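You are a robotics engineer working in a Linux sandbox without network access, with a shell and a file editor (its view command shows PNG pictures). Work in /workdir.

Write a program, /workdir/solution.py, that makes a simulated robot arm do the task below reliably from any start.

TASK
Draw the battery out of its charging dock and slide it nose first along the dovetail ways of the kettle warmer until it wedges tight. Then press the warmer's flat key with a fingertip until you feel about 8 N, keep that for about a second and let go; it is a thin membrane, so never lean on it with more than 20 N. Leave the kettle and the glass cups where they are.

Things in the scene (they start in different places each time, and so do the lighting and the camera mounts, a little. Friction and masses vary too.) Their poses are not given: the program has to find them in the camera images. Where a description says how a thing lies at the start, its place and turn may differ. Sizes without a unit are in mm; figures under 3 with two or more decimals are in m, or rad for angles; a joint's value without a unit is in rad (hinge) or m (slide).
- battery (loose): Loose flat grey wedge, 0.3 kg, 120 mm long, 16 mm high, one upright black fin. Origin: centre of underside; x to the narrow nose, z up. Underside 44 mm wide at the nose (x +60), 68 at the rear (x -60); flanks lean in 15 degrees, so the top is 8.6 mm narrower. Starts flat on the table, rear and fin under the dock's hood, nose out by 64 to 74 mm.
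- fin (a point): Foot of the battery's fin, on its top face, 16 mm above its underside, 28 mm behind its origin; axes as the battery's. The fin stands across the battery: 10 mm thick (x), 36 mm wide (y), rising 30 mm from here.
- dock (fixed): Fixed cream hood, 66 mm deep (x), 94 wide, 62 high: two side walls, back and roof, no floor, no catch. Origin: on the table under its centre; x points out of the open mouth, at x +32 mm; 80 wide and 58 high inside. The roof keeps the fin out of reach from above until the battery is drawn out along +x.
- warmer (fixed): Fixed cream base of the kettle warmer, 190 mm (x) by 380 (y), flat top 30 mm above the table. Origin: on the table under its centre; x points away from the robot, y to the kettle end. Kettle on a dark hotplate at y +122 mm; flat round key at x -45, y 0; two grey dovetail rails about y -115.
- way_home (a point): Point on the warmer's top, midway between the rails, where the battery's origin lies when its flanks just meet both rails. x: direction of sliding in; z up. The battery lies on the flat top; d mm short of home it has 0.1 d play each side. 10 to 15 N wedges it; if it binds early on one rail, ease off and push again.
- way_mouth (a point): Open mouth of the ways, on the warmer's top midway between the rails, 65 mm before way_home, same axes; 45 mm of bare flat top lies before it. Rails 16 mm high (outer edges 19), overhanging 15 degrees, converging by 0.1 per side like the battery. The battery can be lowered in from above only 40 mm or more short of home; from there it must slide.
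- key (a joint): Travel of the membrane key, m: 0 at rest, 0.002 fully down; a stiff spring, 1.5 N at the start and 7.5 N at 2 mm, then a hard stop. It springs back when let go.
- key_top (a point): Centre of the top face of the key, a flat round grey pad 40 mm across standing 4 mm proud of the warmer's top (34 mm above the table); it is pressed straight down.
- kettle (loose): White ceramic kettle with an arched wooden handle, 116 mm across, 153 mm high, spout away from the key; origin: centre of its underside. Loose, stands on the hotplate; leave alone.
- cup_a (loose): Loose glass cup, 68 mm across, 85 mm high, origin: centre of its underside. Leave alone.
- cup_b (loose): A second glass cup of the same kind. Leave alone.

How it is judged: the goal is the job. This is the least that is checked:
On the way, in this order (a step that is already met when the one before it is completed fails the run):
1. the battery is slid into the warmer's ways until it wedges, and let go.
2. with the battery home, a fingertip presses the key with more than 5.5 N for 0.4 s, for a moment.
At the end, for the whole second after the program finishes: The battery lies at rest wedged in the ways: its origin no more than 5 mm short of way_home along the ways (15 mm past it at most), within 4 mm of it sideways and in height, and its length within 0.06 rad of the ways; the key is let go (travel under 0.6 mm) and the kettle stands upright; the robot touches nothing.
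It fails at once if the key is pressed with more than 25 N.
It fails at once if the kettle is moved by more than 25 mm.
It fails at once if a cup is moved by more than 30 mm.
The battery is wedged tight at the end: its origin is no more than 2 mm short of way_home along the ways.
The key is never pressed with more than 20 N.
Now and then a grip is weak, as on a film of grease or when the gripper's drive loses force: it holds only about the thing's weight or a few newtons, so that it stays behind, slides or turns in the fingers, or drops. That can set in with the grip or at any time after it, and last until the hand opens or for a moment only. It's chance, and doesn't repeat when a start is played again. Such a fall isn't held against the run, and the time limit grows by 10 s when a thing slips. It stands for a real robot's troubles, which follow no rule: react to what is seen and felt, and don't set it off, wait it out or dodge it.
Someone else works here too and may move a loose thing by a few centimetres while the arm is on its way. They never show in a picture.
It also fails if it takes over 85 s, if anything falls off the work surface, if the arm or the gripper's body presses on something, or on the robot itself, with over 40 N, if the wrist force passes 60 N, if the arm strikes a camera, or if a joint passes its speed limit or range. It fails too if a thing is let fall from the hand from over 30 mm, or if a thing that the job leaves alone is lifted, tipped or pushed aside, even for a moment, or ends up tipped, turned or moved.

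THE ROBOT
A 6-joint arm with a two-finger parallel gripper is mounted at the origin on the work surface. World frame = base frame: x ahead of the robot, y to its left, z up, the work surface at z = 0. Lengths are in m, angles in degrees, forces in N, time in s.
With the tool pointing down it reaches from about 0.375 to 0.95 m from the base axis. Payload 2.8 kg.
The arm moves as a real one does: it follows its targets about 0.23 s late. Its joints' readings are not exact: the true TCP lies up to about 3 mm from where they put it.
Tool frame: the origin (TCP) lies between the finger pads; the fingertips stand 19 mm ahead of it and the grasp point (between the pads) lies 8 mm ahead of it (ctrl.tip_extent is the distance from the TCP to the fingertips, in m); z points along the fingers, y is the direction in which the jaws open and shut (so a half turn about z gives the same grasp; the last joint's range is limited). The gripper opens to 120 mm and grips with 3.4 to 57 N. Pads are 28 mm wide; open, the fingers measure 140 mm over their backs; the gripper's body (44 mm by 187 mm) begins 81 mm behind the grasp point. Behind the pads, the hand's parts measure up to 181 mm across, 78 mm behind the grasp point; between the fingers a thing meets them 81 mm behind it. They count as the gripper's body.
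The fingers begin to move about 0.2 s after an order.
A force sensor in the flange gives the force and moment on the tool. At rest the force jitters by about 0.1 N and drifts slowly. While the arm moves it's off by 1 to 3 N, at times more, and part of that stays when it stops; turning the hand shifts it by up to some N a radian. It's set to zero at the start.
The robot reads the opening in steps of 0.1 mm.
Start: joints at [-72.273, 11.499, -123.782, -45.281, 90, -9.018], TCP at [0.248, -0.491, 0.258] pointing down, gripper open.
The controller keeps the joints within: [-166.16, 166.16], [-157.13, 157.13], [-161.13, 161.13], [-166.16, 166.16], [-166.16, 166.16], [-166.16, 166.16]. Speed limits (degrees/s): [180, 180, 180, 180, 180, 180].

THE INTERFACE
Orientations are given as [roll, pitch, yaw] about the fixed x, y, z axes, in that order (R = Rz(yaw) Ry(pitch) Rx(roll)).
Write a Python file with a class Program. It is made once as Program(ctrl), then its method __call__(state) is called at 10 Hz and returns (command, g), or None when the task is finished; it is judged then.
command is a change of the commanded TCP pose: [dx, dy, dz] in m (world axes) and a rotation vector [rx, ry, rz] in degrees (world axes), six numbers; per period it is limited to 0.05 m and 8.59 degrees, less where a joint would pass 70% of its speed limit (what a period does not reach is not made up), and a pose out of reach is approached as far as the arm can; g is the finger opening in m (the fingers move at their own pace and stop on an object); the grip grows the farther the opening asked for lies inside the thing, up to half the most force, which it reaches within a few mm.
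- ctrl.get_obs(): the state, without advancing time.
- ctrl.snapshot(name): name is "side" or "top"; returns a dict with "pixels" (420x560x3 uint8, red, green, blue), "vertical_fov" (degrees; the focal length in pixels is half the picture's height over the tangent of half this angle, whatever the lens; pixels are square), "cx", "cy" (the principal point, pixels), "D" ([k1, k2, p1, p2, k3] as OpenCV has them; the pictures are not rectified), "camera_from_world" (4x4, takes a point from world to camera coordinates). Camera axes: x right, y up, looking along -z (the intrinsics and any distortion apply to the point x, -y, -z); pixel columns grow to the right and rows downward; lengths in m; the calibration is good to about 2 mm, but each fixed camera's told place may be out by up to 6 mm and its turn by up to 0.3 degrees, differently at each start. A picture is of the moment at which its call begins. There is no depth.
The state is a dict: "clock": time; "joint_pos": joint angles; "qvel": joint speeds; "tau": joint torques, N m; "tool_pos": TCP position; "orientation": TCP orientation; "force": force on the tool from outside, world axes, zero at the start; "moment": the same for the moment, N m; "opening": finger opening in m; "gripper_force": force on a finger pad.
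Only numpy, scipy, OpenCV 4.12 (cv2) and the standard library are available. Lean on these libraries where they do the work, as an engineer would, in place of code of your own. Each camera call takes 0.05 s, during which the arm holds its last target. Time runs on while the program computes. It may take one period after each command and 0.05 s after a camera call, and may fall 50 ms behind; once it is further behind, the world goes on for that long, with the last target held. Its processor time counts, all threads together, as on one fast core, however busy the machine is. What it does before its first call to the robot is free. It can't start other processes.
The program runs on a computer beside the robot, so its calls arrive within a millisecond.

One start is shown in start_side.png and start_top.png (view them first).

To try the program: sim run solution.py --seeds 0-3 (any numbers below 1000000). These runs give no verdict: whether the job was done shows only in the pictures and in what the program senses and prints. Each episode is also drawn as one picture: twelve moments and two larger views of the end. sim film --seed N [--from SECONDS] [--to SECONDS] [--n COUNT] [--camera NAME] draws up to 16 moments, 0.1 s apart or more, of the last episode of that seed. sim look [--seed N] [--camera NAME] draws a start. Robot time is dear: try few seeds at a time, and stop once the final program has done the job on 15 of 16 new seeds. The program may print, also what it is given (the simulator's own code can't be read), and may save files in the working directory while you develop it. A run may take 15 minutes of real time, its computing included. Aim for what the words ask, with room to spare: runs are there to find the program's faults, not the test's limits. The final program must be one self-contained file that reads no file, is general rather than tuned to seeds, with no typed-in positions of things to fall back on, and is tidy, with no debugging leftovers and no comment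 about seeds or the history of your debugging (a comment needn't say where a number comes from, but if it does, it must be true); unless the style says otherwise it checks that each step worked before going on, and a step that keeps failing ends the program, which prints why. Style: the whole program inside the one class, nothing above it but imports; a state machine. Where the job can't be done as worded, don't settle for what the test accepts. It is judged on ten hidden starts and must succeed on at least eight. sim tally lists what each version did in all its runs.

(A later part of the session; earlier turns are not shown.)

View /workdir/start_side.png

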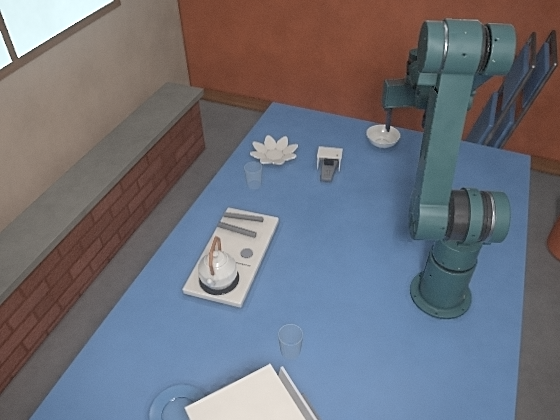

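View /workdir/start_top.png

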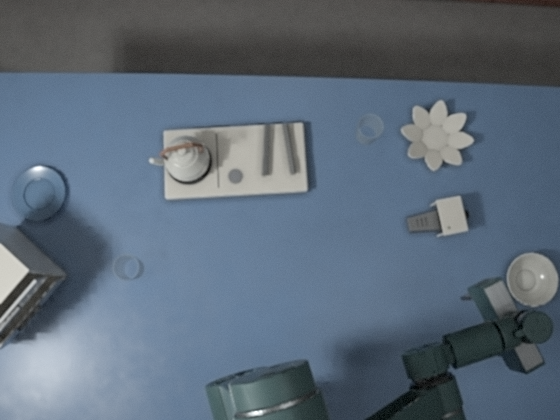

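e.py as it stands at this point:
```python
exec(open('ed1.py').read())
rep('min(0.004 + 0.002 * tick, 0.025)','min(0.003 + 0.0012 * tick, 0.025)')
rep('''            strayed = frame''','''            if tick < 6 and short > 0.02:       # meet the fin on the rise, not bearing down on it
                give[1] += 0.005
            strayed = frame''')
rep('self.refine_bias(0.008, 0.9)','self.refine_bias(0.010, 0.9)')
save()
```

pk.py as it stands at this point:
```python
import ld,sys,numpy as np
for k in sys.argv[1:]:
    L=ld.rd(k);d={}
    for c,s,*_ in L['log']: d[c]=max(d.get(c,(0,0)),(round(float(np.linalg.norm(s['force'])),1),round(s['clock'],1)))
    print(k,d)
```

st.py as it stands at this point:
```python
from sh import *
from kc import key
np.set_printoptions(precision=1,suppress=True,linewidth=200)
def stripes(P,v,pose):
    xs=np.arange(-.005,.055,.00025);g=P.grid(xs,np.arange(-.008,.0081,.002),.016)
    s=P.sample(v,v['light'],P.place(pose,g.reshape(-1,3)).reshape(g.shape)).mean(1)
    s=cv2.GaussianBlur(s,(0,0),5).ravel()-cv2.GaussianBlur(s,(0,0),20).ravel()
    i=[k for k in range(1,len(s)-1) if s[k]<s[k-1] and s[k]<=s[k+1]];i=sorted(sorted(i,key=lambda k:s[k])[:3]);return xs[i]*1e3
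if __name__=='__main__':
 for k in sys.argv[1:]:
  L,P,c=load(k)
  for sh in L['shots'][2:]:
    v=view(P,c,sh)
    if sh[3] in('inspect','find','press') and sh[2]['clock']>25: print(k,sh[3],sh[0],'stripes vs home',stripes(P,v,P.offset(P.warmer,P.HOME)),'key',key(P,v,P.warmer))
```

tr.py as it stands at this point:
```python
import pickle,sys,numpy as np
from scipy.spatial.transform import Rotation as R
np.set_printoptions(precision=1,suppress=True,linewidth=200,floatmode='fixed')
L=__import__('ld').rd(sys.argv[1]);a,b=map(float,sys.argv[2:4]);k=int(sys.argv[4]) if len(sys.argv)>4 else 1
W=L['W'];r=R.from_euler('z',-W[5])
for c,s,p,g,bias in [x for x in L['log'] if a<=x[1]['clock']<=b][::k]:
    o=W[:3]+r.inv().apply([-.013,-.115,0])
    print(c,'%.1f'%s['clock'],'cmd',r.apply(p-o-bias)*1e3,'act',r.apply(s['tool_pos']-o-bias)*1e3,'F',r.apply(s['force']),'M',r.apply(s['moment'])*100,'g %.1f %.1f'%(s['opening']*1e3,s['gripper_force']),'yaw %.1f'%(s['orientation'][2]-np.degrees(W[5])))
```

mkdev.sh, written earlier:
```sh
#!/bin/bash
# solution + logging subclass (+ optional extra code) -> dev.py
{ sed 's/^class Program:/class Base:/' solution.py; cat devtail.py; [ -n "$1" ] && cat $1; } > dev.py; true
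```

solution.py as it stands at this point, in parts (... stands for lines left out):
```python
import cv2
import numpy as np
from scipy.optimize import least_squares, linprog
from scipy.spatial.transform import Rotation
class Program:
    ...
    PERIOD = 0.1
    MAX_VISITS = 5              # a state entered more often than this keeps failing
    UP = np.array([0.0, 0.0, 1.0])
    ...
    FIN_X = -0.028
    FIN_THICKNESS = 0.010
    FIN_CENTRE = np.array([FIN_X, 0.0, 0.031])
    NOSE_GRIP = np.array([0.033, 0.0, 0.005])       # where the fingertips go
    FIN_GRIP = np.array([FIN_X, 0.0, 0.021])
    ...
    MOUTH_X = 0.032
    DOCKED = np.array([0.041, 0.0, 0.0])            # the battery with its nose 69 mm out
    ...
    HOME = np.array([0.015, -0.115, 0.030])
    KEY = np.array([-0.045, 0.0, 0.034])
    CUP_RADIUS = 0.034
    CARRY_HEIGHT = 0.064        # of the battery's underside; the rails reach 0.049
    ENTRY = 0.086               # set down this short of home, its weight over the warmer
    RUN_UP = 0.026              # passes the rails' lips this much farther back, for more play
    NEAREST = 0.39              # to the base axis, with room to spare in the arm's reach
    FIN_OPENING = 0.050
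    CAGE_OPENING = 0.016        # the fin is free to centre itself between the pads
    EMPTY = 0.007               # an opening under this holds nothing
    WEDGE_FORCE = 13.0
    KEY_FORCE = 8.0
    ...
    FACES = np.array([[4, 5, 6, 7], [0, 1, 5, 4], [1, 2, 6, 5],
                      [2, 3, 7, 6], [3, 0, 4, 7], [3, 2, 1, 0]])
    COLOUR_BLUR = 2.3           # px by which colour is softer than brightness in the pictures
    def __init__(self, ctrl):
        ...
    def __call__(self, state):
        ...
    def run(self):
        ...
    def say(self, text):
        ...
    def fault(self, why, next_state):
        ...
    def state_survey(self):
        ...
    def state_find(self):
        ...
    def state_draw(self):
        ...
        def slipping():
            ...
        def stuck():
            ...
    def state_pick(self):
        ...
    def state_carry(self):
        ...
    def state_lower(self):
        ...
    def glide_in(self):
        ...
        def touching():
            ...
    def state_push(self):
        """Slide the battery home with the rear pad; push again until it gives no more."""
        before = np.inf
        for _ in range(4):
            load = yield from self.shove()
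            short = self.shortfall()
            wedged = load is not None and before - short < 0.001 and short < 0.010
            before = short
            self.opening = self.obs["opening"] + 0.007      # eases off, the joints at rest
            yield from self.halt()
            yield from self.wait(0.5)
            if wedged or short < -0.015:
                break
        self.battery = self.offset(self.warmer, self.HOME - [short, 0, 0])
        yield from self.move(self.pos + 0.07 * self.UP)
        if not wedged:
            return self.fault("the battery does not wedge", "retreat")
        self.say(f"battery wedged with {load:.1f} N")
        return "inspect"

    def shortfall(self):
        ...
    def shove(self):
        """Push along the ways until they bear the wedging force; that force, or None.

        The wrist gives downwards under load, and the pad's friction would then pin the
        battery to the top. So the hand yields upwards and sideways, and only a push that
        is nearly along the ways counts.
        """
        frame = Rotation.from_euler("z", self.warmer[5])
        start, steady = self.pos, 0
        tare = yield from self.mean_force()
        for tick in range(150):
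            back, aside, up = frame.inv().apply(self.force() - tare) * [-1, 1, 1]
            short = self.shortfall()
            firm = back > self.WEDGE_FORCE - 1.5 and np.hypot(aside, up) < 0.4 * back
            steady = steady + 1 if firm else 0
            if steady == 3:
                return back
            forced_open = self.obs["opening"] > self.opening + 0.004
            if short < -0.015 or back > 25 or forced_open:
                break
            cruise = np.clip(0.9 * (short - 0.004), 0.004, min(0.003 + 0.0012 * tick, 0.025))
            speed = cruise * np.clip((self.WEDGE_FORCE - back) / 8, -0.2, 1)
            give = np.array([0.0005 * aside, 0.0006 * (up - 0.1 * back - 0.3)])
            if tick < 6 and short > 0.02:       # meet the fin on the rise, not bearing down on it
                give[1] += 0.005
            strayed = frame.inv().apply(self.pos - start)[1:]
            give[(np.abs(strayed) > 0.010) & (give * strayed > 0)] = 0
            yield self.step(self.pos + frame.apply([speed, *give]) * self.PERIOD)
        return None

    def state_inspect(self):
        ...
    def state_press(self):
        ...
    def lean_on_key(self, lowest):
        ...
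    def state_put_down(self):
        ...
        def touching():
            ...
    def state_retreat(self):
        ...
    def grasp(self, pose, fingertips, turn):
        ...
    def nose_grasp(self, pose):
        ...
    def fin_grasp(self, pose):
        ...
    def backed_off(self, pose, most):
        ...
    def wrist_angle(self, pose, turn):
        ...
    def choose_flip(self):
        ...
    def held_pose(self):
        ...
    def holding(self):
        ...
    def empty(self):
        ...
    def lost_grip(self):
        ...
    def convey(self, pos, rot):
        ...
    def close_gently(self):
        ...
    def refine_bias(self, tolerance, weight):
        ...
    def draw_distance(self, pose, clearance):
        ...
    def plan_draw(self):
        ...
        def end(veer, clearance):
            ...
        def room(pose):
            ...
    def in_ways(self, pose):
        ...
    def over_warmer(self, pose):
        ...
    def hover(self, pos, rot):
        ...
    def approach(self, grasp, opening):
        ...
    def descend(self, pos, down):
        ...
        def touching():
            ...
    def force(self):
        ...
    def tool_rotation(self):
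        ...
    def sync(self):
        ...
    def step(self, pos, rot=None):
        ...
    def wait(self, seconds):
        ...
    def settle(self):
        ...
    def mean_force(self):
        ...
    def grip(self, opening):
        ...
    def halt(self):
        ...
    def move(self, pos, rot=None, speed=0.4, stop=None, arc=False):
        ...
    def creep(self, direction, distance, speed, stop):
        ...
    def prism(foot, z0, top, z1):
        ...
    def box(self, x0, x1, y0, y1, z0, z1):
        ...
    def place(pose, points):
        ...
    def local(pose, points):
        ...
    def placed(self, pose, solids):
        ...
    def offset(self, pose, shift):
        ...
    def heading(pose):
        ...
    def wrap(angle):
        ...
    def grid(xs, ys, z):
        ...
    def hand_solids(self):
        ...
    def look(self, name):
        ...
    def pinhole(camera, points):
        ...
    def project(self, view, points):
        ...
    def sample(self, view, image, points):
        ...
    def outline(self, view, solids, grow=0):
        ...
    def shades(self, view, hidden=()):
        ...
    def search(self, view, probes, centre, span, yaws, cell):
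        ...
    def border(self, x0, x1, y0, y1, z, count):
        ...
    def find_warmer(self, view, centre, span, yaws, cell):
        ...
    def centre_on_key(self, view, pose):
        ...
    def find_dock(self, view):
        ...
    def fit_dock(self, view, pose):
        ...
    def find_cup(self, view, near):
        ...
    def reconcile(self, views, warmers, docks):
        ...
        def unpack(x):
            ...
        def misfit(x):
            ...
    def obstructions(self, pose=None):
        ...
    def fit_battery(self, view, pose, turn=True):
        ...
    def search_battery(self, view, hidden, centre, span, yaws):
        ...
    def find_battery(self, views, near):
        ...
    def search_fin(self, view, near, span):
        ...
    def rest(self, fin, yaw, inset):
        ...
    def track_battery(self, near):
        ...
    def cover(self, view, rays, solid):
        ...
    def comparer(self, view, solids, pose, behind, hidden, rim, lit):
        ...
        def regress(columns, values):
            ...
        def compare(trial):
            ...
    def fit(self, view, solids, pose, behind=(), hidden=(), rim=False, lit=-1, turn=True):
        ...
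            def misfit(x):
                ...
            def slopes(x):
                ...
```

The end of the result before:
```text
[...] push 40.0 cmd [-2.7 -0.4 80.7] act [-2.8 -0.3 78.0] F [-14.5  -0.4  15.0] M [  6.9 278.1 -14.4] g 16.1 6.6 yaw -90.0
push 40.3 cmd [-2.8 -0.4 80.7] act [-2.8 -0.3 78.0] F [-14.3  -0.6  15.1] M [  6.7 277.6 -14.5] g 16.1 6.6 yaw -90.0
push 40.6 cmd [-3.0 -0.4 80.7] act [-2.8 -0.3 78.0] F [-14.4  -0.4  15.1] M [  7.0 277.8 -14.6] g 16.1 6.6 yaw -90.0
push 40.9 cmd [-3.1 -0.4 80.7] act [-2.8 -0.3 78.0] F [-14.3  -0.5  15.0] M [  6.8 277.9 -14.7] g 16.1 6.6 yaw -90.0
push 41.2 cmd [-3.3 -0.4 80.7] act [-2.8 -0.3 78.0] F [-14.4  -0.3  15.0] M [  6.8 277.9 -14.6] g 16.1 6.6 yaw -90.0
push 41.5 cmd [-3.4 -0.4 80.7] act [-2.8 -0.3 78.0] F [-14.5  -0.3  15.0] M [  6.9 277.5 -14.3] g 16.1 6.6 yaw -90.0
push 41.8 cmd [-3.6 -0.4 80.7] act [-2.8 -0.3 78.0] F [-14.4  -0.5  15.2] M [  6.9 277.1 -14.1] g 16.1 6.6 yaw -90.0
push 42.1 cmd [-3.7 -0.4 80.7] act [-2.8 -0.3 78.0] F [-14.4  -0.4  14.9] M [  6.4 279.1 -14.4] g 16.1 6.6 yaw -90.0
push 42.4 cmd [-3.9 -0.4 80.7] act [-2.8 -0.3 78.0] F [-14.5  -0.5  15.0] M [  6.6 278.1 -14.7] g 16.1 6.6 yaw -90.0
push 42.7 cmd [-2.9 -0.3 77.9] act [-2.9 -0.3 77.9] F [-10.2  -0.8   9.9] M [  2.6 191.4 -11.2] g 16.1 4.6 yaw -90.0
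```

```bash
cd /workdir; cat > e.py <<'EOF'
exec(open('ed1.py').read())
rep('''        before = np.inf
''','''        before, level = np.inf, self.pos[2]
''')
rep('''            if wedged or short < -0.015:
                break
''','''            if wedged or short < -0.015:
                break
            if load is None:
                yield from self.move(np.append(self.pos[:2], level))
''')
rep('''            if short < -0.015 or back > 25 or forced_open:
                break
''','''            strayed = frame.inv().apply(self.pos - start)[1:]
            pinned = strayed[1] > 0.013 and up > 5
            if short < -0.015 or back > 25 or forced_open or pinned:
                break
''')
rep('''min(0.003 + 0.0012 * tick, 0.025))
            speed = cruise * np.clip((self.WEDGE_FORCE - back) / 8, -0.2, 1)
''','''min(0.003 + 0.0012 * tick, 0.022))
            speed = cruise * np.clip(min(self.WEDGE_FORCE - back, 9 - up) / 8, -0.2, 1)
''')
rep('''            strayed = frame.inv().apply(self.pos - start)[1:]
            give[(np.abs(strayed) > 0.010) & (give * strayed > 0)] = 0
''','''            give[(np.abs(strayed) > 0.013) & (give * strayed > 0)] = 0
''')
save()
EOF
python3 e.py; ./mkdev.sh; sim run dev.py --seeds 300,401,402,404 > o1; grep "peaks\|logs\|shove\|->\|done\|set down" o1; ids=$(grep -o 'logs/[0-9]*' o1|cut -d/ -f2); python3 pk.py $ids; python3 st.py $ids | grep inspect
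```

```text
  peaks (forces smoothed over 0.04 s; joint_speed as a share of its limit): {'wrist_N': 58.56, 'joint_speed': 0.47}
    /workdir/logs/177554.pk
    [ 26.4 s] battery set down in the ways
    [ 36.7 s]   shove None short 1.79 off [ 1.3 -0.1 17.7]
    [ 40.7 s]   shove 14.361102748809781 short 1.60 off [5.1 0.1 6.9]
    [ 51.2 s] key pressed with 8.1 N and let go; done
  peaks (forces smoothed over 0.04 s; joint_speed as a share of its limit): {'wrist_N': 20.44, 'joint_speed': 0.46}
    /workdir/logs/6429867.pk
    [ 26.5 s] battery set down in the ways
    [ 37.0 s]   shove None short -0.75 off [ 3.8 -1.7 11.5]
    [ 41.2 s]   shove 14.664706524054557 short -0.76 off [ 7.4 -1.3 -0. ]
    [ 51.3 s] key pressed with 8.2 N and let go; done
  peaks (forces smoothed over 0.04 s; joint_speed as a share of its limit): {'wrist_N': 27.9, 'joint_speed': 0.51}
    /workdir/logs/8541231.pk
    [ 18.6 s] the battery slipped out of the fingers -> retreat
    [ 30.6 s] the battery slipped out of the fingers -> retreat
    [ 45.9 s] the battery has shifted in the fingers -> put_down
    [ 64.9 s] battery set down in the ways
    [ 70.4 s]   shove None short 38.44 off [-35.4   0.1  10.3]
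    [ 80.1 s]   shove 14.039139443040007 short -1.47 off [ 8.1 -1.6  7.9]
    [ 84.0 s]   shove 13.676827225335938 short -1.49 off [11.7 -1.3  8.8]
    [ 94.8 s] key pressed with 8.1 N and let go; done
  peaks (forces smoothed over 0.04 s; joint_speed as a share of its limit): {'wrist_N': 18.06, 'joint_speed': 0.44}
    /workdir/logs/13652026.pk
    [ 26.7 s] battery set down in the ways
    [ 36.9 s]   shove 14.148969885897825 short -0.01 off [ 3.1 -0.2  7.3]
    [ 40.6 s]   shove 14.07894882851314 short 0.01 off [6.7 0.1 7.2]
    [ 51.0 s] key pressed with 8.4 N and let go; done
177554 {'survey': (0, 0), 'find': (1.7, 0.1), 'draw': (7.2, 8.6), 'pick': (5.2, 18.8), 'carry': (4.5, 19.8), 'lower': (59.4, 25.8), 'push': (28.4, 32.1), 'inspect': (2.4, 41.9), 'press': (11.1, 50.0)}
6429867 {'survey': (0, 0), 'find': (1.3, 0.1), 'draw': (9.2, 8.8), 'pick': (7.0, 18.4), 'carry': (6.3, 22.0), 'lower': (12.5, 25.9), 'push': (19.7, 32.5), 'inspect': (2.0, 42.4), 'press': (9.9, 50.0)}
8541231 {'survey': (0, 0), 'find': (1.2, 0.1), 'draw': (2.6, 1.1), 'pick': (6.0, 42.3), 'retreat': (4.2, 32.7), 'carry': (5.8, 43.8), 'put_down': (11.3, 51.1), 'lower': (4.3, 61.4), 'push': (28.8, 70.1), 'inspect': (1.8, 85.2), 'press': (10.7, 93.6)}
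13652026 {'survey': (0, 0), 'find': (1.4, 0.1), 'draw': (9.3, 8.2), 'pick': (4.7, 18.4), 'carry': (5.6, 19.2), 'lower': (10.1, 26.1), 'push': (20.0, 35.6), 'inspect': (1.3, 41.8), 'press': (10.3, 49.7)}
177554 inspect side stripes vs home [11.5 24.  36.5] key [-0.6 -0.1 20.2]
6429867 inspect side stripes vs home [12.  24.  36.3] key [-0.3 -0.  20.5]
8541231 inspect side stripes vs home [12.5 24.8 37. ] key [ 0.   0.  20.5]
13652026 inspect side stripes vs home [12.8 24.8 36.8] key [ 0.3 -0.7 20.6]
```

```bash
cd /workdir; python3 tr.py 177554 22.6 27.2; grep -A32 "seed 402" o1 | head -34; echo; python3 tr.py 177554 27.2 37 3; echo;  python3 tr.py 8541231 60.5 65.5 3
```

```text
carry 22.7 cmd [-112.1   -4.0  104.0] act [-112.7  -58.9  104.1] F [-0.7 -1.9 -2.3] M [ 4.4  6.1 -2.7] g 9.9 28.5 yaw -90.0
carry 22.8 cmd [-112.0    0.0  104.0] act [-112.3  -38.8  104.2] F [ 0.2 -1.9 -3.2] M [ 6.8  5.1 -1.8] g 9.9 28.5 yaw -89.9
carry 22.9 cmd [-112.0    0.0  104.0] act [-112.8  -21.8  104.1] F [-0.8 -0.2 -2.7] M [10.8  7.4 -0.2] g 9.9 28.5 yaw -89.9
carry 23.0 cmd [-112.0    0.0  104.0] act [-113.6  -10.2  104.1] F [-1.3 -1.2 -2.1] M [13.0  6.2 -1.6] g 9.9 28.5 yaw -89.8
carry 23.1 cmd [-112.0    0.0  104.0] act [-114.0   -4.2  104.1] F [-1.2 -0.6 -2.4] M [ 6.4 11.6 -1.8] g 9.9 28.5 yaw -89.9
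carry 23.2 cmd [-112.0    0.0  104.0] act [-113.0   -2.0  104.0] F [-1.1 -0.9 -3.6] M [ 0.3  6.2 -0.6] g 9.9 28.5 yaw -90.0
carry 23.3 cmd [-112.0    0.0  104.0] act [-112.5   -1.0  103.9] F [-0.6 -1.1 -3.6] M [-0.3  8.8 -0.9] g 9.9 28.5 yaw -90.0
carry 23.4 cmd [-112.0    0.0  104.0] act [-112.2   -0.5  103.9] F [-0.8 -0.8 -3.5] M [ 0.2  8.4 -0.7] g 9.9 28.5 yaw -90.0
lower 23.5 cmd [-112.0    0.0  100.3] act [-112.1   -0.3  103.8] F [-0.5 -0.9 -3.3] M [ 1.2  8.7 -1.4] g 9.9 28.5 yaw -90.0
lower 23.6 cmd [-112.0    0.0   96.7] act [-111.9   -0.2  103.8] F [-0.2 -0.9 -3.6] M [ 1.1  8.8 -1.2] g 9.9 28.5 yaw -90.0
lower 23.7 cmd [-112.0    0.0   93.0] act [-112.2    0.0  102.6] F [-0.7 -0.4 -2.4] M [1.9 1.0 0.1] g 9.9 28.5 yaw -90.0
lower 23.8 cmd [-112.0    0.0   91.9] act [-112.6    0.1   99.8] F [-0.5 -0.9 -3.0] M [ 3.1  4.0 -0.6] g 9.9 28.5 yaw -90.0
lower 23.9 cmd [-112.0    0.0   90.7] act [-112.3    0.1   96.7] F [-1.5 -0.7 -2.5] M [ 5.0  4.9 -0.7] g 9.9 28.5 yaw -90.0
lower 24.0 cmd [-112.0    0.0   89.6] act [-112.1    0.0   94.0] F [-0.6 -0.5 -2.7] M [ 3.6  4.4 -0.1] g 9.9 28.5 yaw -90.0
lower 24.1 cmd [-112.0    0.0   88.4] act [-111.9    0.0   92.4] F [-0.4 -0.7 -2.4] M [ 1.7  5.4 -0.0] g 9.9 28.5 yaw -90.0
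lower 24.2 cmd [-112.0    0.0   87.3] act [-111.7   -0.0   91.1] F [ 0.2 -1.1 -2.9] M [ 1.1  7.0 -1.6] g 9.9 28.5 yaw -90.0
lower 24.3 cmd [-112.0    0.0   86.1] act [-111.6   -0.0   90.0] F [-0.5 -0.8 -2.9] M [ 0.9  6.1 -0.7] g 9.9 28.5 yaw -90.0
lower 24.4 cmd [-112.0    0.0   85.0] act [-111.6   -0.1   88.8] F [-0.9 -0.6 -2.7] M [0.2 5.8 0.5] g 9.9 28.5 yaw -90.0
lower 24.5 cmd [-109.6    0.0   83.9] act [-111.6   -0.0   87.7] F [-0.8  0.2 -2.5] M [0.6 5.3 1.6] g 9.9 28.5 yaw -90.0
lower 24.6 cmd [-107.3    0.0   82.8] act [-111.6   -0.0   86.5] F [-0.6 -0.7 -2.4] M [ 1.4  7.2 -1.1] g 9.9 28.5 yaw -90.0
lower 24.7 cmd [-104.9    0.0   81.7] act [-110.9   -0.1   85.3] F [-0.7 -1.0 -2.7] M [-2.6  7.9 -1.6] g 9.9 28.5 yaw -90.0
lower 24.8 cmd [-102.5    0.0   80.6] act [-109.1    0.1   84.3] F [-0.3  0.2 -3.4] M [-0.4  8.8  0.6] g 9.9 28.5 yaw -90.0
lower 24.9 cmd [-100.2    0.0   79.5] act [-106.6    0.1   83.6] F [-0.3 -0.6 -2.6] M [ 0.0  7.5 -0.3] g 9.9 28.5 yaw -90.0
lower 25.0 cmd [-97.8   0.0  78.5] act [-103.8   -0.0   83.0] F [-0.8 -0.5 -3.9] M [0.9 8.4 0.1] g 9.9 28.5 yaw -90.0
lower 25.1 cmd [-95.5   0.0  77.4] act [-101.0   -0.1   82.4] F [-1.1 -0.3 -2.7] M [ 0.7  3.2 -0.3] g 9.9 28.5 yaw -90.0
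lower 25.2 cmd [-93.1   0.0  76.3] act [-99.5  -0.0  80.6] F [-1.3 -1.0 -3.0] M [ 0.9  8.9 -0.5] g 9.9 28.5 yaw -90.0
lower 25.3 cmd [-90.7   0.0  75.2] act [-97.4  -0.0  79.3] F [-1.5 -1.0 -2.6] M [ 1.3  5.7 -0.4] g 9.9 28.5 yaw -90.0
lower 25.4 cmd [-88.4   0.0  74.1] act [-95.3  -0.0  78.0] F [-1.5 -0.5 -2.8] M [ 0.3  6.0 -0.0] g 9.9 28.5 yaw -90.0
lower 25.5 cmd [-86.0   0.0  73.0] act [-93.0  -0.0  76.8] F [-1.4 -0.2 -2.9] M [0.8 6.3 0.5] g 9.9 28.5 yaw -90.0
lower 25.6 cmd [-92.1  -0.2  76.5] act [-92.1  -0.2  76.5] F [-19.4  -1.7  26.5] M [ 11.4 402.6  12.1] g 9.9 28.5 yaw -89.9
lower 25.7 cmd [-92.1  -0.2  76.5] act [-92.1  -0.2  76.4] F [-31.6  -1.6  45.4] M [  1.5 646.9   6.5] g 9.9 28.5 yaw -89.9
lower 25.8 cmd [-92.1  -0.2  76.5] act [-92.1  -0.2  76.3] F [-34.0  -1.5  48.7] M [  4.2 697.8   5.2] g 9.9 28.5 yaw -89.9
lower 25.9 cmd [-92.1  -0.2  76.5] act [-92.1  -0.2  76.3] F [-33.6  -1.3  48.8] M [  3.0 698.5   5.5] g 9.9 28.5 yaw -89.9
lower 26.0 cmd [-92.1  -0.2  76.5] act [-90.6   0.3  75.7] F [-1.7 -1.0  2.2] M [-0.7  8.7 -1.2] g 15.2 0.0 yaw -90.0
lower 26.1 cmd [-92.1  -0.2  76.5] act [-90.5   0.2  75.4] F [-1.0 -0.9  0.5] M [-2.0  1.6 -1.2] g 15.9 0.0 yaw -90.0
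lower 26.2 cmd [-92.1  -0.2  76.5] act [-90.4   0.2  75.3] F [-0.9 -1.2  0.6] M [-3.9 -1.4  0.2] g 16.0 0.0 yaw -90.0
lower 26.3 cmd [-92.1  -0.2  76.5] act [-90.2   0.2  75.6] F [-0.5 -1.0  0.4] M [-3.2 -1.3 -0.2] g 16.0 0.0 yaw -90.0
push 26.4 cmd [-92.1  -0.2  76.5] act [-89.9   0.2  76.3] F [-0.3 -0.4  0.4] M [-2.5 -1.2 -0.4] g 16.0 0.0 yaw -90.0
push 26.5 cmd [-92.1  -0.2  76.5] act [-90.5   0.3  76.6] F [-0.2 -0.8  0.9] M [-0.2 -0.2 -1.3] g 16.0 0.0 yaw -90.0
push 26.6 cmd [-92.1  -0.2  76.5] act [-91.1   0.4  76.6] F [-0.3 -0.8  0.6] M [-0.6 -0.3 -1.0] g 16.0 0.0 yaw -90.0
push 26.7 cmd [-91.8  -0.2  77.0] act [-91.3   0.4  76.7] F [-0.5 -0.4  0.7] M [-0.8  0.1 -0.7] g 16.0 0.0 yaw -90.0
push 26.8 cmd [-91.3  -0.2  77.4] act [-91.5   0.4  76.7] F [-0.5 -0.5  0.5] M [-0.0  0.1 -1.1] g 16.0 0.0 yaw -90.0
push 26.9 cmd [-90.8  -0.2  77.9] act [-91.7   0.5  76.7] F [-0.4 -0.4  0.5] M [-0.2  0.2 -0.7] g 16.0 0.0 yaw -90.0
push 27.0 cmd [-90.1  -0.2  78.4] act [-91.7   0.5  77.0] F [-0.4 -0.6  0.8] M [-0.5 -1.3 -0.3] g 16.0 0.0 yaw -89.9
push 27.1 cmd [-89.4  -0.2  78.8] act [-91.8   0.5  77.3] F [-0.4 -0.3  0.5] M [-1.5 -0.4 -0.1] g 16.0 0.0 yaw -89.9
push 27.2 cmd [-88.5  -0.1  79.3] act [-92.0   0.3  77.6] F [-0.3 -0.4  0.2] M [-2.1 -0.3 -0.2] g 16.0 0.0 yaw -90.0
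seed 402: ran (96.07 s, 0.23 s of it while the program computed)
  peaks (forces smoothed over 0.04 s; joint_speed as a share of its limit): {'wrist_N': 27.9, 'joint_speed': 0.51}
  printed:
    /workdir/logs/8541231.pk
    [  0.5 s]   find [ 400.9 -261.6    0.     0.     0.   119.8] sc 0.50 W [654.9 231.1  -4.5] D [ 421.4 -296.9  118.4]
    [  2.6 s]   draw track [-4.8  0.4  0.   0.   0.  -0.4] sc 0.48 bias [0. 0. 0.]
    [  4.2 s]   draw track [-4.7  0.   0.   0.   0.  -0.1] sc 0.46 bias [0. 0. 0.]
    [ 11.0 s]   draw track [-3.3  1.8  0.   0.   0.   3. ] sc 0.77 bias [0. 0. 0.]
    [ 11.0 s] battery drawn out
    [ 14.0 s]   pick track [-1.   0.1  0.   0.   0.  -0.1] sc 0.83 bias [3.1 2.  0. ]
    [ 14.9 s]   pick track [-1.7  0.3  0.   0.   0.  -0.1] sc 0.73 bias [3.1 2.  0. ]
    [ 18.0 s]   pick track [ 3.9  2.2  0.  -0.  -0.1  0. ] sc 0.65 bias [3.1 2.  0. ]
    [ 18.6 s] the battery slipped out of the fingers -> retreat
    [ 22.6 s]   find [ 362.8 -197.9    0.     0.     0.   124. ] sc 0.82 W [654.9 231.1  -4.5] D [ 421.4 -296.9  118.4]
    [ 25.4 s]   pick track [-0.8  0.2  0.   0.   0.   0.5] sc 0.83 bias [ 7.  -0.1  0. ]
    [ 26.8 s]   pick track [-1.7  0.2  0.   0.   0.   0.6] sc 0.73 bias [ 7.  -0.1  0. ]
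    [ 29.9 s]   pick track [-0.2  1.5  0.   0.  -0.1  0. ] sc 0.63 bias [ 7.  -0.1  0. ]
    [ 30.6 s] the battery slipped out of the fingers -> retreat
    [ 34.7 s]   find [ 362.2 -197.6    0.     0.     0.   125.2] sc 0.82 W [654.9 231.1  -4.5] D [ 421.4 -296.9  118.4]
    [ 37.5 s]   pick track [-1.   0.3  0.   0.   0.   0.6] sc 0.83 bias [8.1 1.  0. ]
    [ 38.8 s]   pick track [-1.5  0.4  0.   0.   0.   0.7] sc 0.73 bias [8.1 1.  0. ]
    [ 42.0 s]   pick track [ 0.1  1.9  0.   0.  -0.1  0. ] sc 0.64 bias [8.1 1.  0. ]
    [ 45.9 s]   carry track [ 6.9  9.6 -0.   0.   0.1  0. ] sc 0.69 bias [9.7 2.  0. ]
    [ 45.9 s] the battery has shifted in the fingers -> put_down
    [ 52.9 s]   pick track [5.7 9.8 0.  0.  0.  1. ] sc 0.90 bias [9.7 2.  0. ]
    [ 52.9 s] the battery has moved; following it
    [ 53.8 s]   pick track [-0. -0.  0.  0.  0. -0.] sc 0.90 bias [9.7 2.  0. ]
    [ 54.8 s]   pick track [-0.  -0.5  0.   0.   0.   0.2] sc 0.84 bias [9.7 2.  0. ]
    [ 57.9 s]   pick track [ 6.1 -0.4  0.  -0.  -0.1  0. ] sc 0.68 bias [9.7 2.  0. ]
    [ 59.5 s]   carry track [ 0.6  0.3  0.  -0.  -0.1  0. ] sc 0.67 bias [3.6 2.8 0. ]
    [ 64.9 s] battery set down in the ways
    [ 70.4 s]   shove None short 38.44 off [-35.4   0.1  10.3]
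    [ 80.1 s]   shove 14.039139443040007 short -1.47 off [ 8.1 -1.6  7.9]
--

push 27.3 cmd [-87.4  -0.1  79.2] act [-92.2   0.2  77.8] F [-0.5 -0.4  0.1] M [-0.6 -0.5  0.2] g 16.0 0.0 yaw -90.0
push 27.6 cmd [-83.7  -0.1  79.2] act [-88.4  -0.3  78.9] F [-2.5 -0.3  2.2] M [ 2.2 37.6  1.0] g 16.0 0.8 yaw -90.0
push 27.9 cmd [-84.4   0.1  81.5] act [-88.3  -0.3  78.6] F [-16.7   0.6  18.0] M [ 22.3 350.2  -1.4] g 16.2 8.2 yaw -90.0
push 28.2 cmd [-78.4   0.1  81.1] act [-84.0  -0.7  80.6] F [-2.8 -0.3 -1.0] M [ 2.3 31.3  0.4] g 16.0 0.8 yaw -90.1
push 28.5 cmd [-71.8   0.1  80.7] act [-78.4  -1.2  81.1] F [-3.2 -1.1  0.0] M [-4.4 45.7 -0.8] g 16.0 1.1 yaw -90.1
push 28.8 cmd [-68.5   0.0  81.4] act [-72.7  -0.4  81.0] F [-8.3 -1.5  7.1] M [-18.8 148.5  -3.2] g 16.1 3.5 yaw -90.0
push 29.1 cmd [-62.3   0.0  81.3] act [-68.0   0.2  81.3] F [-2.8 -0.4 -0.8] M [-2.7 28.9  0.7] g 16.0 0.7 yaw -90.0
push 29.4 cmd [-55.9   0.1  81.1] act [-62.5   0.3  81.4] F [-5.1 -0.6  2.4] M [-0.1 77.7 -0.1] g 16.0 1.8 yaw -90.0
push 29.7 cmd [-50.7   0.1  81.4] act [-56.1   0.3  81.4] F [-4.6 -0.7  2.7] M [ 1.0 81.4 -0.1] g 16.0 1.9 yaw -90.0
push 30.0 cmd [-48.8   0.1  82.4] act [-51.3   0.3  81.5] F [-2.3 -0.5 -1.0] M [ 1.8 21.9 -0.1] g 16.0 0.7 yaw -90.0
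push 30.3 cmd [-42.2   0.1  82.1] act [-48.4   0.3  82.3] F [-3.4 -0.7 -0.9] M [ 0.2 28.5 -0.2] g 16.0 0.7 yaw -90.0
push 30.6 cmd [-35.6   0.1  81.7] act [-41.9   0.3  82.8] F [-2.6 -0.6 -0.3] M [-0.3 28.4 -0.4] g 16.0 0.7 yaw -90.0
push 30.9 cmd [-29.0   0.1  81.4] act [-34.8   0.3  83.6] F [-2.3 -0.0 -1.2] M [ 0.1 30.3  0.6] g 16.0 0.7 yaw -90.0
push 31.2 cmd [-26.6   0.2  82.2] act [-29.5   0.2  82.9] F [-9.2 -0.7  7.5] M [ -3.7 165.4   0.7] g 16.1 3.8 yaw -90.0
push 31.5 cmd [-24.4   0.2  83.5] act [-26.9   0.1  82.9] F [-15.7  -0.2  18.0] M [  3.7 321.2  -2.2] g 16.1 7.4 yaw -90.0
push 31.8 cmd [-20.8   0.2  84.0] act [-24.5   0.3  82.5] F [-2.9 -0.4  2.2] M [ 2.7 43.0 -0.1] g 16.0 1.0 yaw -90.0
push 32.1 cmd [-20.4   0.3  85.9] act [-24.3   0.2  81.7] F [-19.5  -0.4  20.7] M [ -1.2 389.1  -3.0] g 16.2 9.0 yaw -90.0
push 32.4 cmd [-15.3   0.2  85.7] act [-20.6   0.3  83.8] F [-3.1 -1.0 -1.7] M [-3.8 34.3 -2.3] g 16.0 0.8 yaw -90.0
push 32.7 cmd [-10.9   0.2  85.2] act [-15.4   0.2  85.6] F [-3.4 -1.0 -1.2] M [-5.6 33.7 -1.9] g 16.0 0.8 yaw -90.0
push 33.0 cmd [-8.0  0.1 84.9] act [-10.2   0.1  86.9] F [-2.8 -1.2 -0.2] M [-5.1 31.6 -2.3] g 16.0 0.8 yaw -90.0
push 33.3 cmd [-6.5  0.0 84.9] act [-7.4  0.0 86.8] F [-7.4 -1.0  6.7] M [ -3.7 137.1  -5.7] g 16.1 3.2 yaw -90.0
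push 33.6 cmd [-6.3  0.0 86.2] act [-6.9 -0.0 86.0] F [-8.5 -0.6  7.5] M [ -8.0 162.1  -6.2] g 16.1 3.8 yaw -90.0
push 33.9 cmd [-5.6 -0.0 86.9] act [-6.3 -0.0 85.8] F [-6.5 -1.1  6.0] M [ -8.7 114.2  -6.6] g 16.1 2.7 yaw -90.0
push 34.2 cmd [-5.0 -0.1 87.8] act [-6.3  0.0 85.4] F [-6.9 -1.0  6.8] M [ -5.7 123.3  -6.7] g 16.1 2.9 yaw -90.0
push 34.5 cmd [-4.4 -0.1 88.6] act [-6.3  0.0 85.0] F [-5.9 -1.0  5.5] M [ -4.0 103.8  -5.3] g 16.1 2.4 yaw -90.0
push 34.8 cmd [-3.1 -0.2 88.3] act [-4.6 -0.0 87.3] F [-3.0 -1.2 -0.7] M [ 0.5 33.7 -2.8] g 16.0 0.9 yaw -90.0
push 35.1 cmd [-1.9 -0.2 87.9] act [-2.9 -0.0 88.3] F [-3.4 -0.8 -0.6] M [ 8.4 34.8 -3.5] g 16.0 0.9 yaw -90.0
push 35.4 cmd [-0.7 -0.2 87.6] act [-1.3 -0.2 88.9] F [-3.2 -0.3 -0.4] M [11.1 34.2 -2.3] g 16.0 0.9 yaw -90.0
push 35.7 cmd [ 0.5 -0.2 87.2] act [ 0.4 -0.3 89.4] F [-3.0 -0.3 -1.2] M [10.8 36.8 -2.4] g 16.0 0.9 yaw -90.0
push 36.0 cmd [ 1.2 -0.2 87.7] act [ 1.2 -0.2 88.6] F [-7.5 -0.7  7.1] M [ -2.8 141.5  -8.0] g 16.1 3.3 yaw -90.0
push 36.3 cmd [ 1.5 -0.2 88.7] act [ 1.3 -0.1 88.1] F [-7.9 -0.5  7.9] M [ -4.6 151.7  -8.3] g 16.1 3.5 yaw -90.0
push 36.6 cmd [ 1.9 -0.2 89.7] act [ 1.3 -0.1 87.8] F [-5.9 -0.7  6.7] M [ -6.0 107.1  -5.8] g 16.1 2.5 yaw -90.0
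push 36.9 cmd [ 1.3 -0.1 87.7] act [ 1.3 -0.1 87.5] F [-5.9 -0.6  6.2] M [ -5.4 100.6  -5.3] g 16.0 2.4 yaw -90.0

carry 60.5 cmd [-112.0    0.0  104.0] act [-117.2  -11.9  106.7] F [ 0.2  1.9 -3.2] M [10.2  1.6  1.0] g 9.9 28.5 yaw -89.9
carry 60.8 cmd [-112.0    0.0  104.0] act [-112.8   -1.2  104.1] F [-0.6  0.2 -2.8] M [2.2 6.9 0.6] g 9.9 28.5 yaw -90.0
lower 61.1 cmd [-112.0    0.0  100.3] act [-112.2    0.1  103.8] F [-0.0  0.7 -2.9] M [-1.2  8.3  0.3] g 9.9 28.5 yaw -90.0
lower 61.4 cmd [-112.0    0.0   91.9] act [-114.0    0.0   98.2] F [-1.0  1.2 -4.0] M [-3.6 15.0 -0.4] g 9.9 28.5 yaw -90.0
lower 61.7 cmd [-112.0    0.0   88.4] act [-112.4    0.3   91.9] F [-0.1  0.5 -2.5] M [ 2.1  6.4 -0.1] g 9.9 28.5 yaw -90.0
lower 62.0 cmd [-112.0    0.0   85.0] act [-112.1    0.3   88.4] F [-0.1  1.1 -2.2] M [-1.6  7.9 -0.8] g 9.9 28.5 yaw -90.0
lower 62.3 cmd [-104.9    0.0   81.7] act [-111.3    0.4   85.0] F [-0.1  0.2 -2.5] M [-1.7  9.7 -0.4] g 9.9 28.5 yaw -90.0
lower 62.6 cmd [-97.8   0.0  78.5] act [-105.0    1.4   82.2] F [-1.0  1.0 -2.8] M [-2.8  7.9  0.0] g 9.9 28.5 yaw -90.0
lower 62.9 cmd [-90.7   0.0  75.2] act [-98.2   2.5  79.1] F [-1.2  0.8 -3.2] M [4.1 9.4 0.9] g 9.9 28.5 yaw -89.8
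lower 63.2 cmd [-86.0   0.0  72.6] act [-91.2   0.7  75.3] F [-0.1  1.0 -3.4] M [-1.5  8.1 -0.4] g 9.9 28.5 yaw -90.0
lower 63.5 cmd [-86.0   0.0  71.5] act [-86.7   0.3  72.6] F [-0.5  0.4 -2.7] M [-1.2  5.8  0.4] g 9.9 28.5 yaw -90.0
lower 63.8 cmd [-86.0   0.0  70.3] act [-86.6   0.3  70.9] F [-0.8  1.0 -2.7] M [-2.3  6.2  0.3] g 9.9 28.5 yaw -90.0
lower 64.1 cmd [-87.1   0.2  69.4] act [-87.1   0.2  69.4] F [-2.0  1.0  0.2] M [-8.8 35.0 -2.4] g 9.9 28.5 yaw -90.0
lower 64.4 cmd [-87.1   0.2  69.4] act [-86.3   0.3  69.4] F [-1.2  0.4 -1.3] M [-8.0 24.8 -1.1] g 9.9 28.5 yaw -90.0
lower 64.7 cmd [-87.1   0.2  69.4] act [-85.3   0.4  70.3] F [-0.6  1.1  0.7] M [-4.9  2.0 -1.1] g 16.0 0.0 yaw -90.0
push 65.0 cmd [-87.1   0.2  69.4] act [-85.1   0.4  70.4] F [-0.3  0.5  0.1] M [-3.9  0.8 -0.3] g 16.0 0.0 yaw -90.0
push 65.3 cmd [-86.4   0.2  70.4] act [-86.4   0.2  69.7] F [0.1 0.7 0.6] M [-3.6  0.3 -0.7] g 16.0 0.0 yaw -90.0
```

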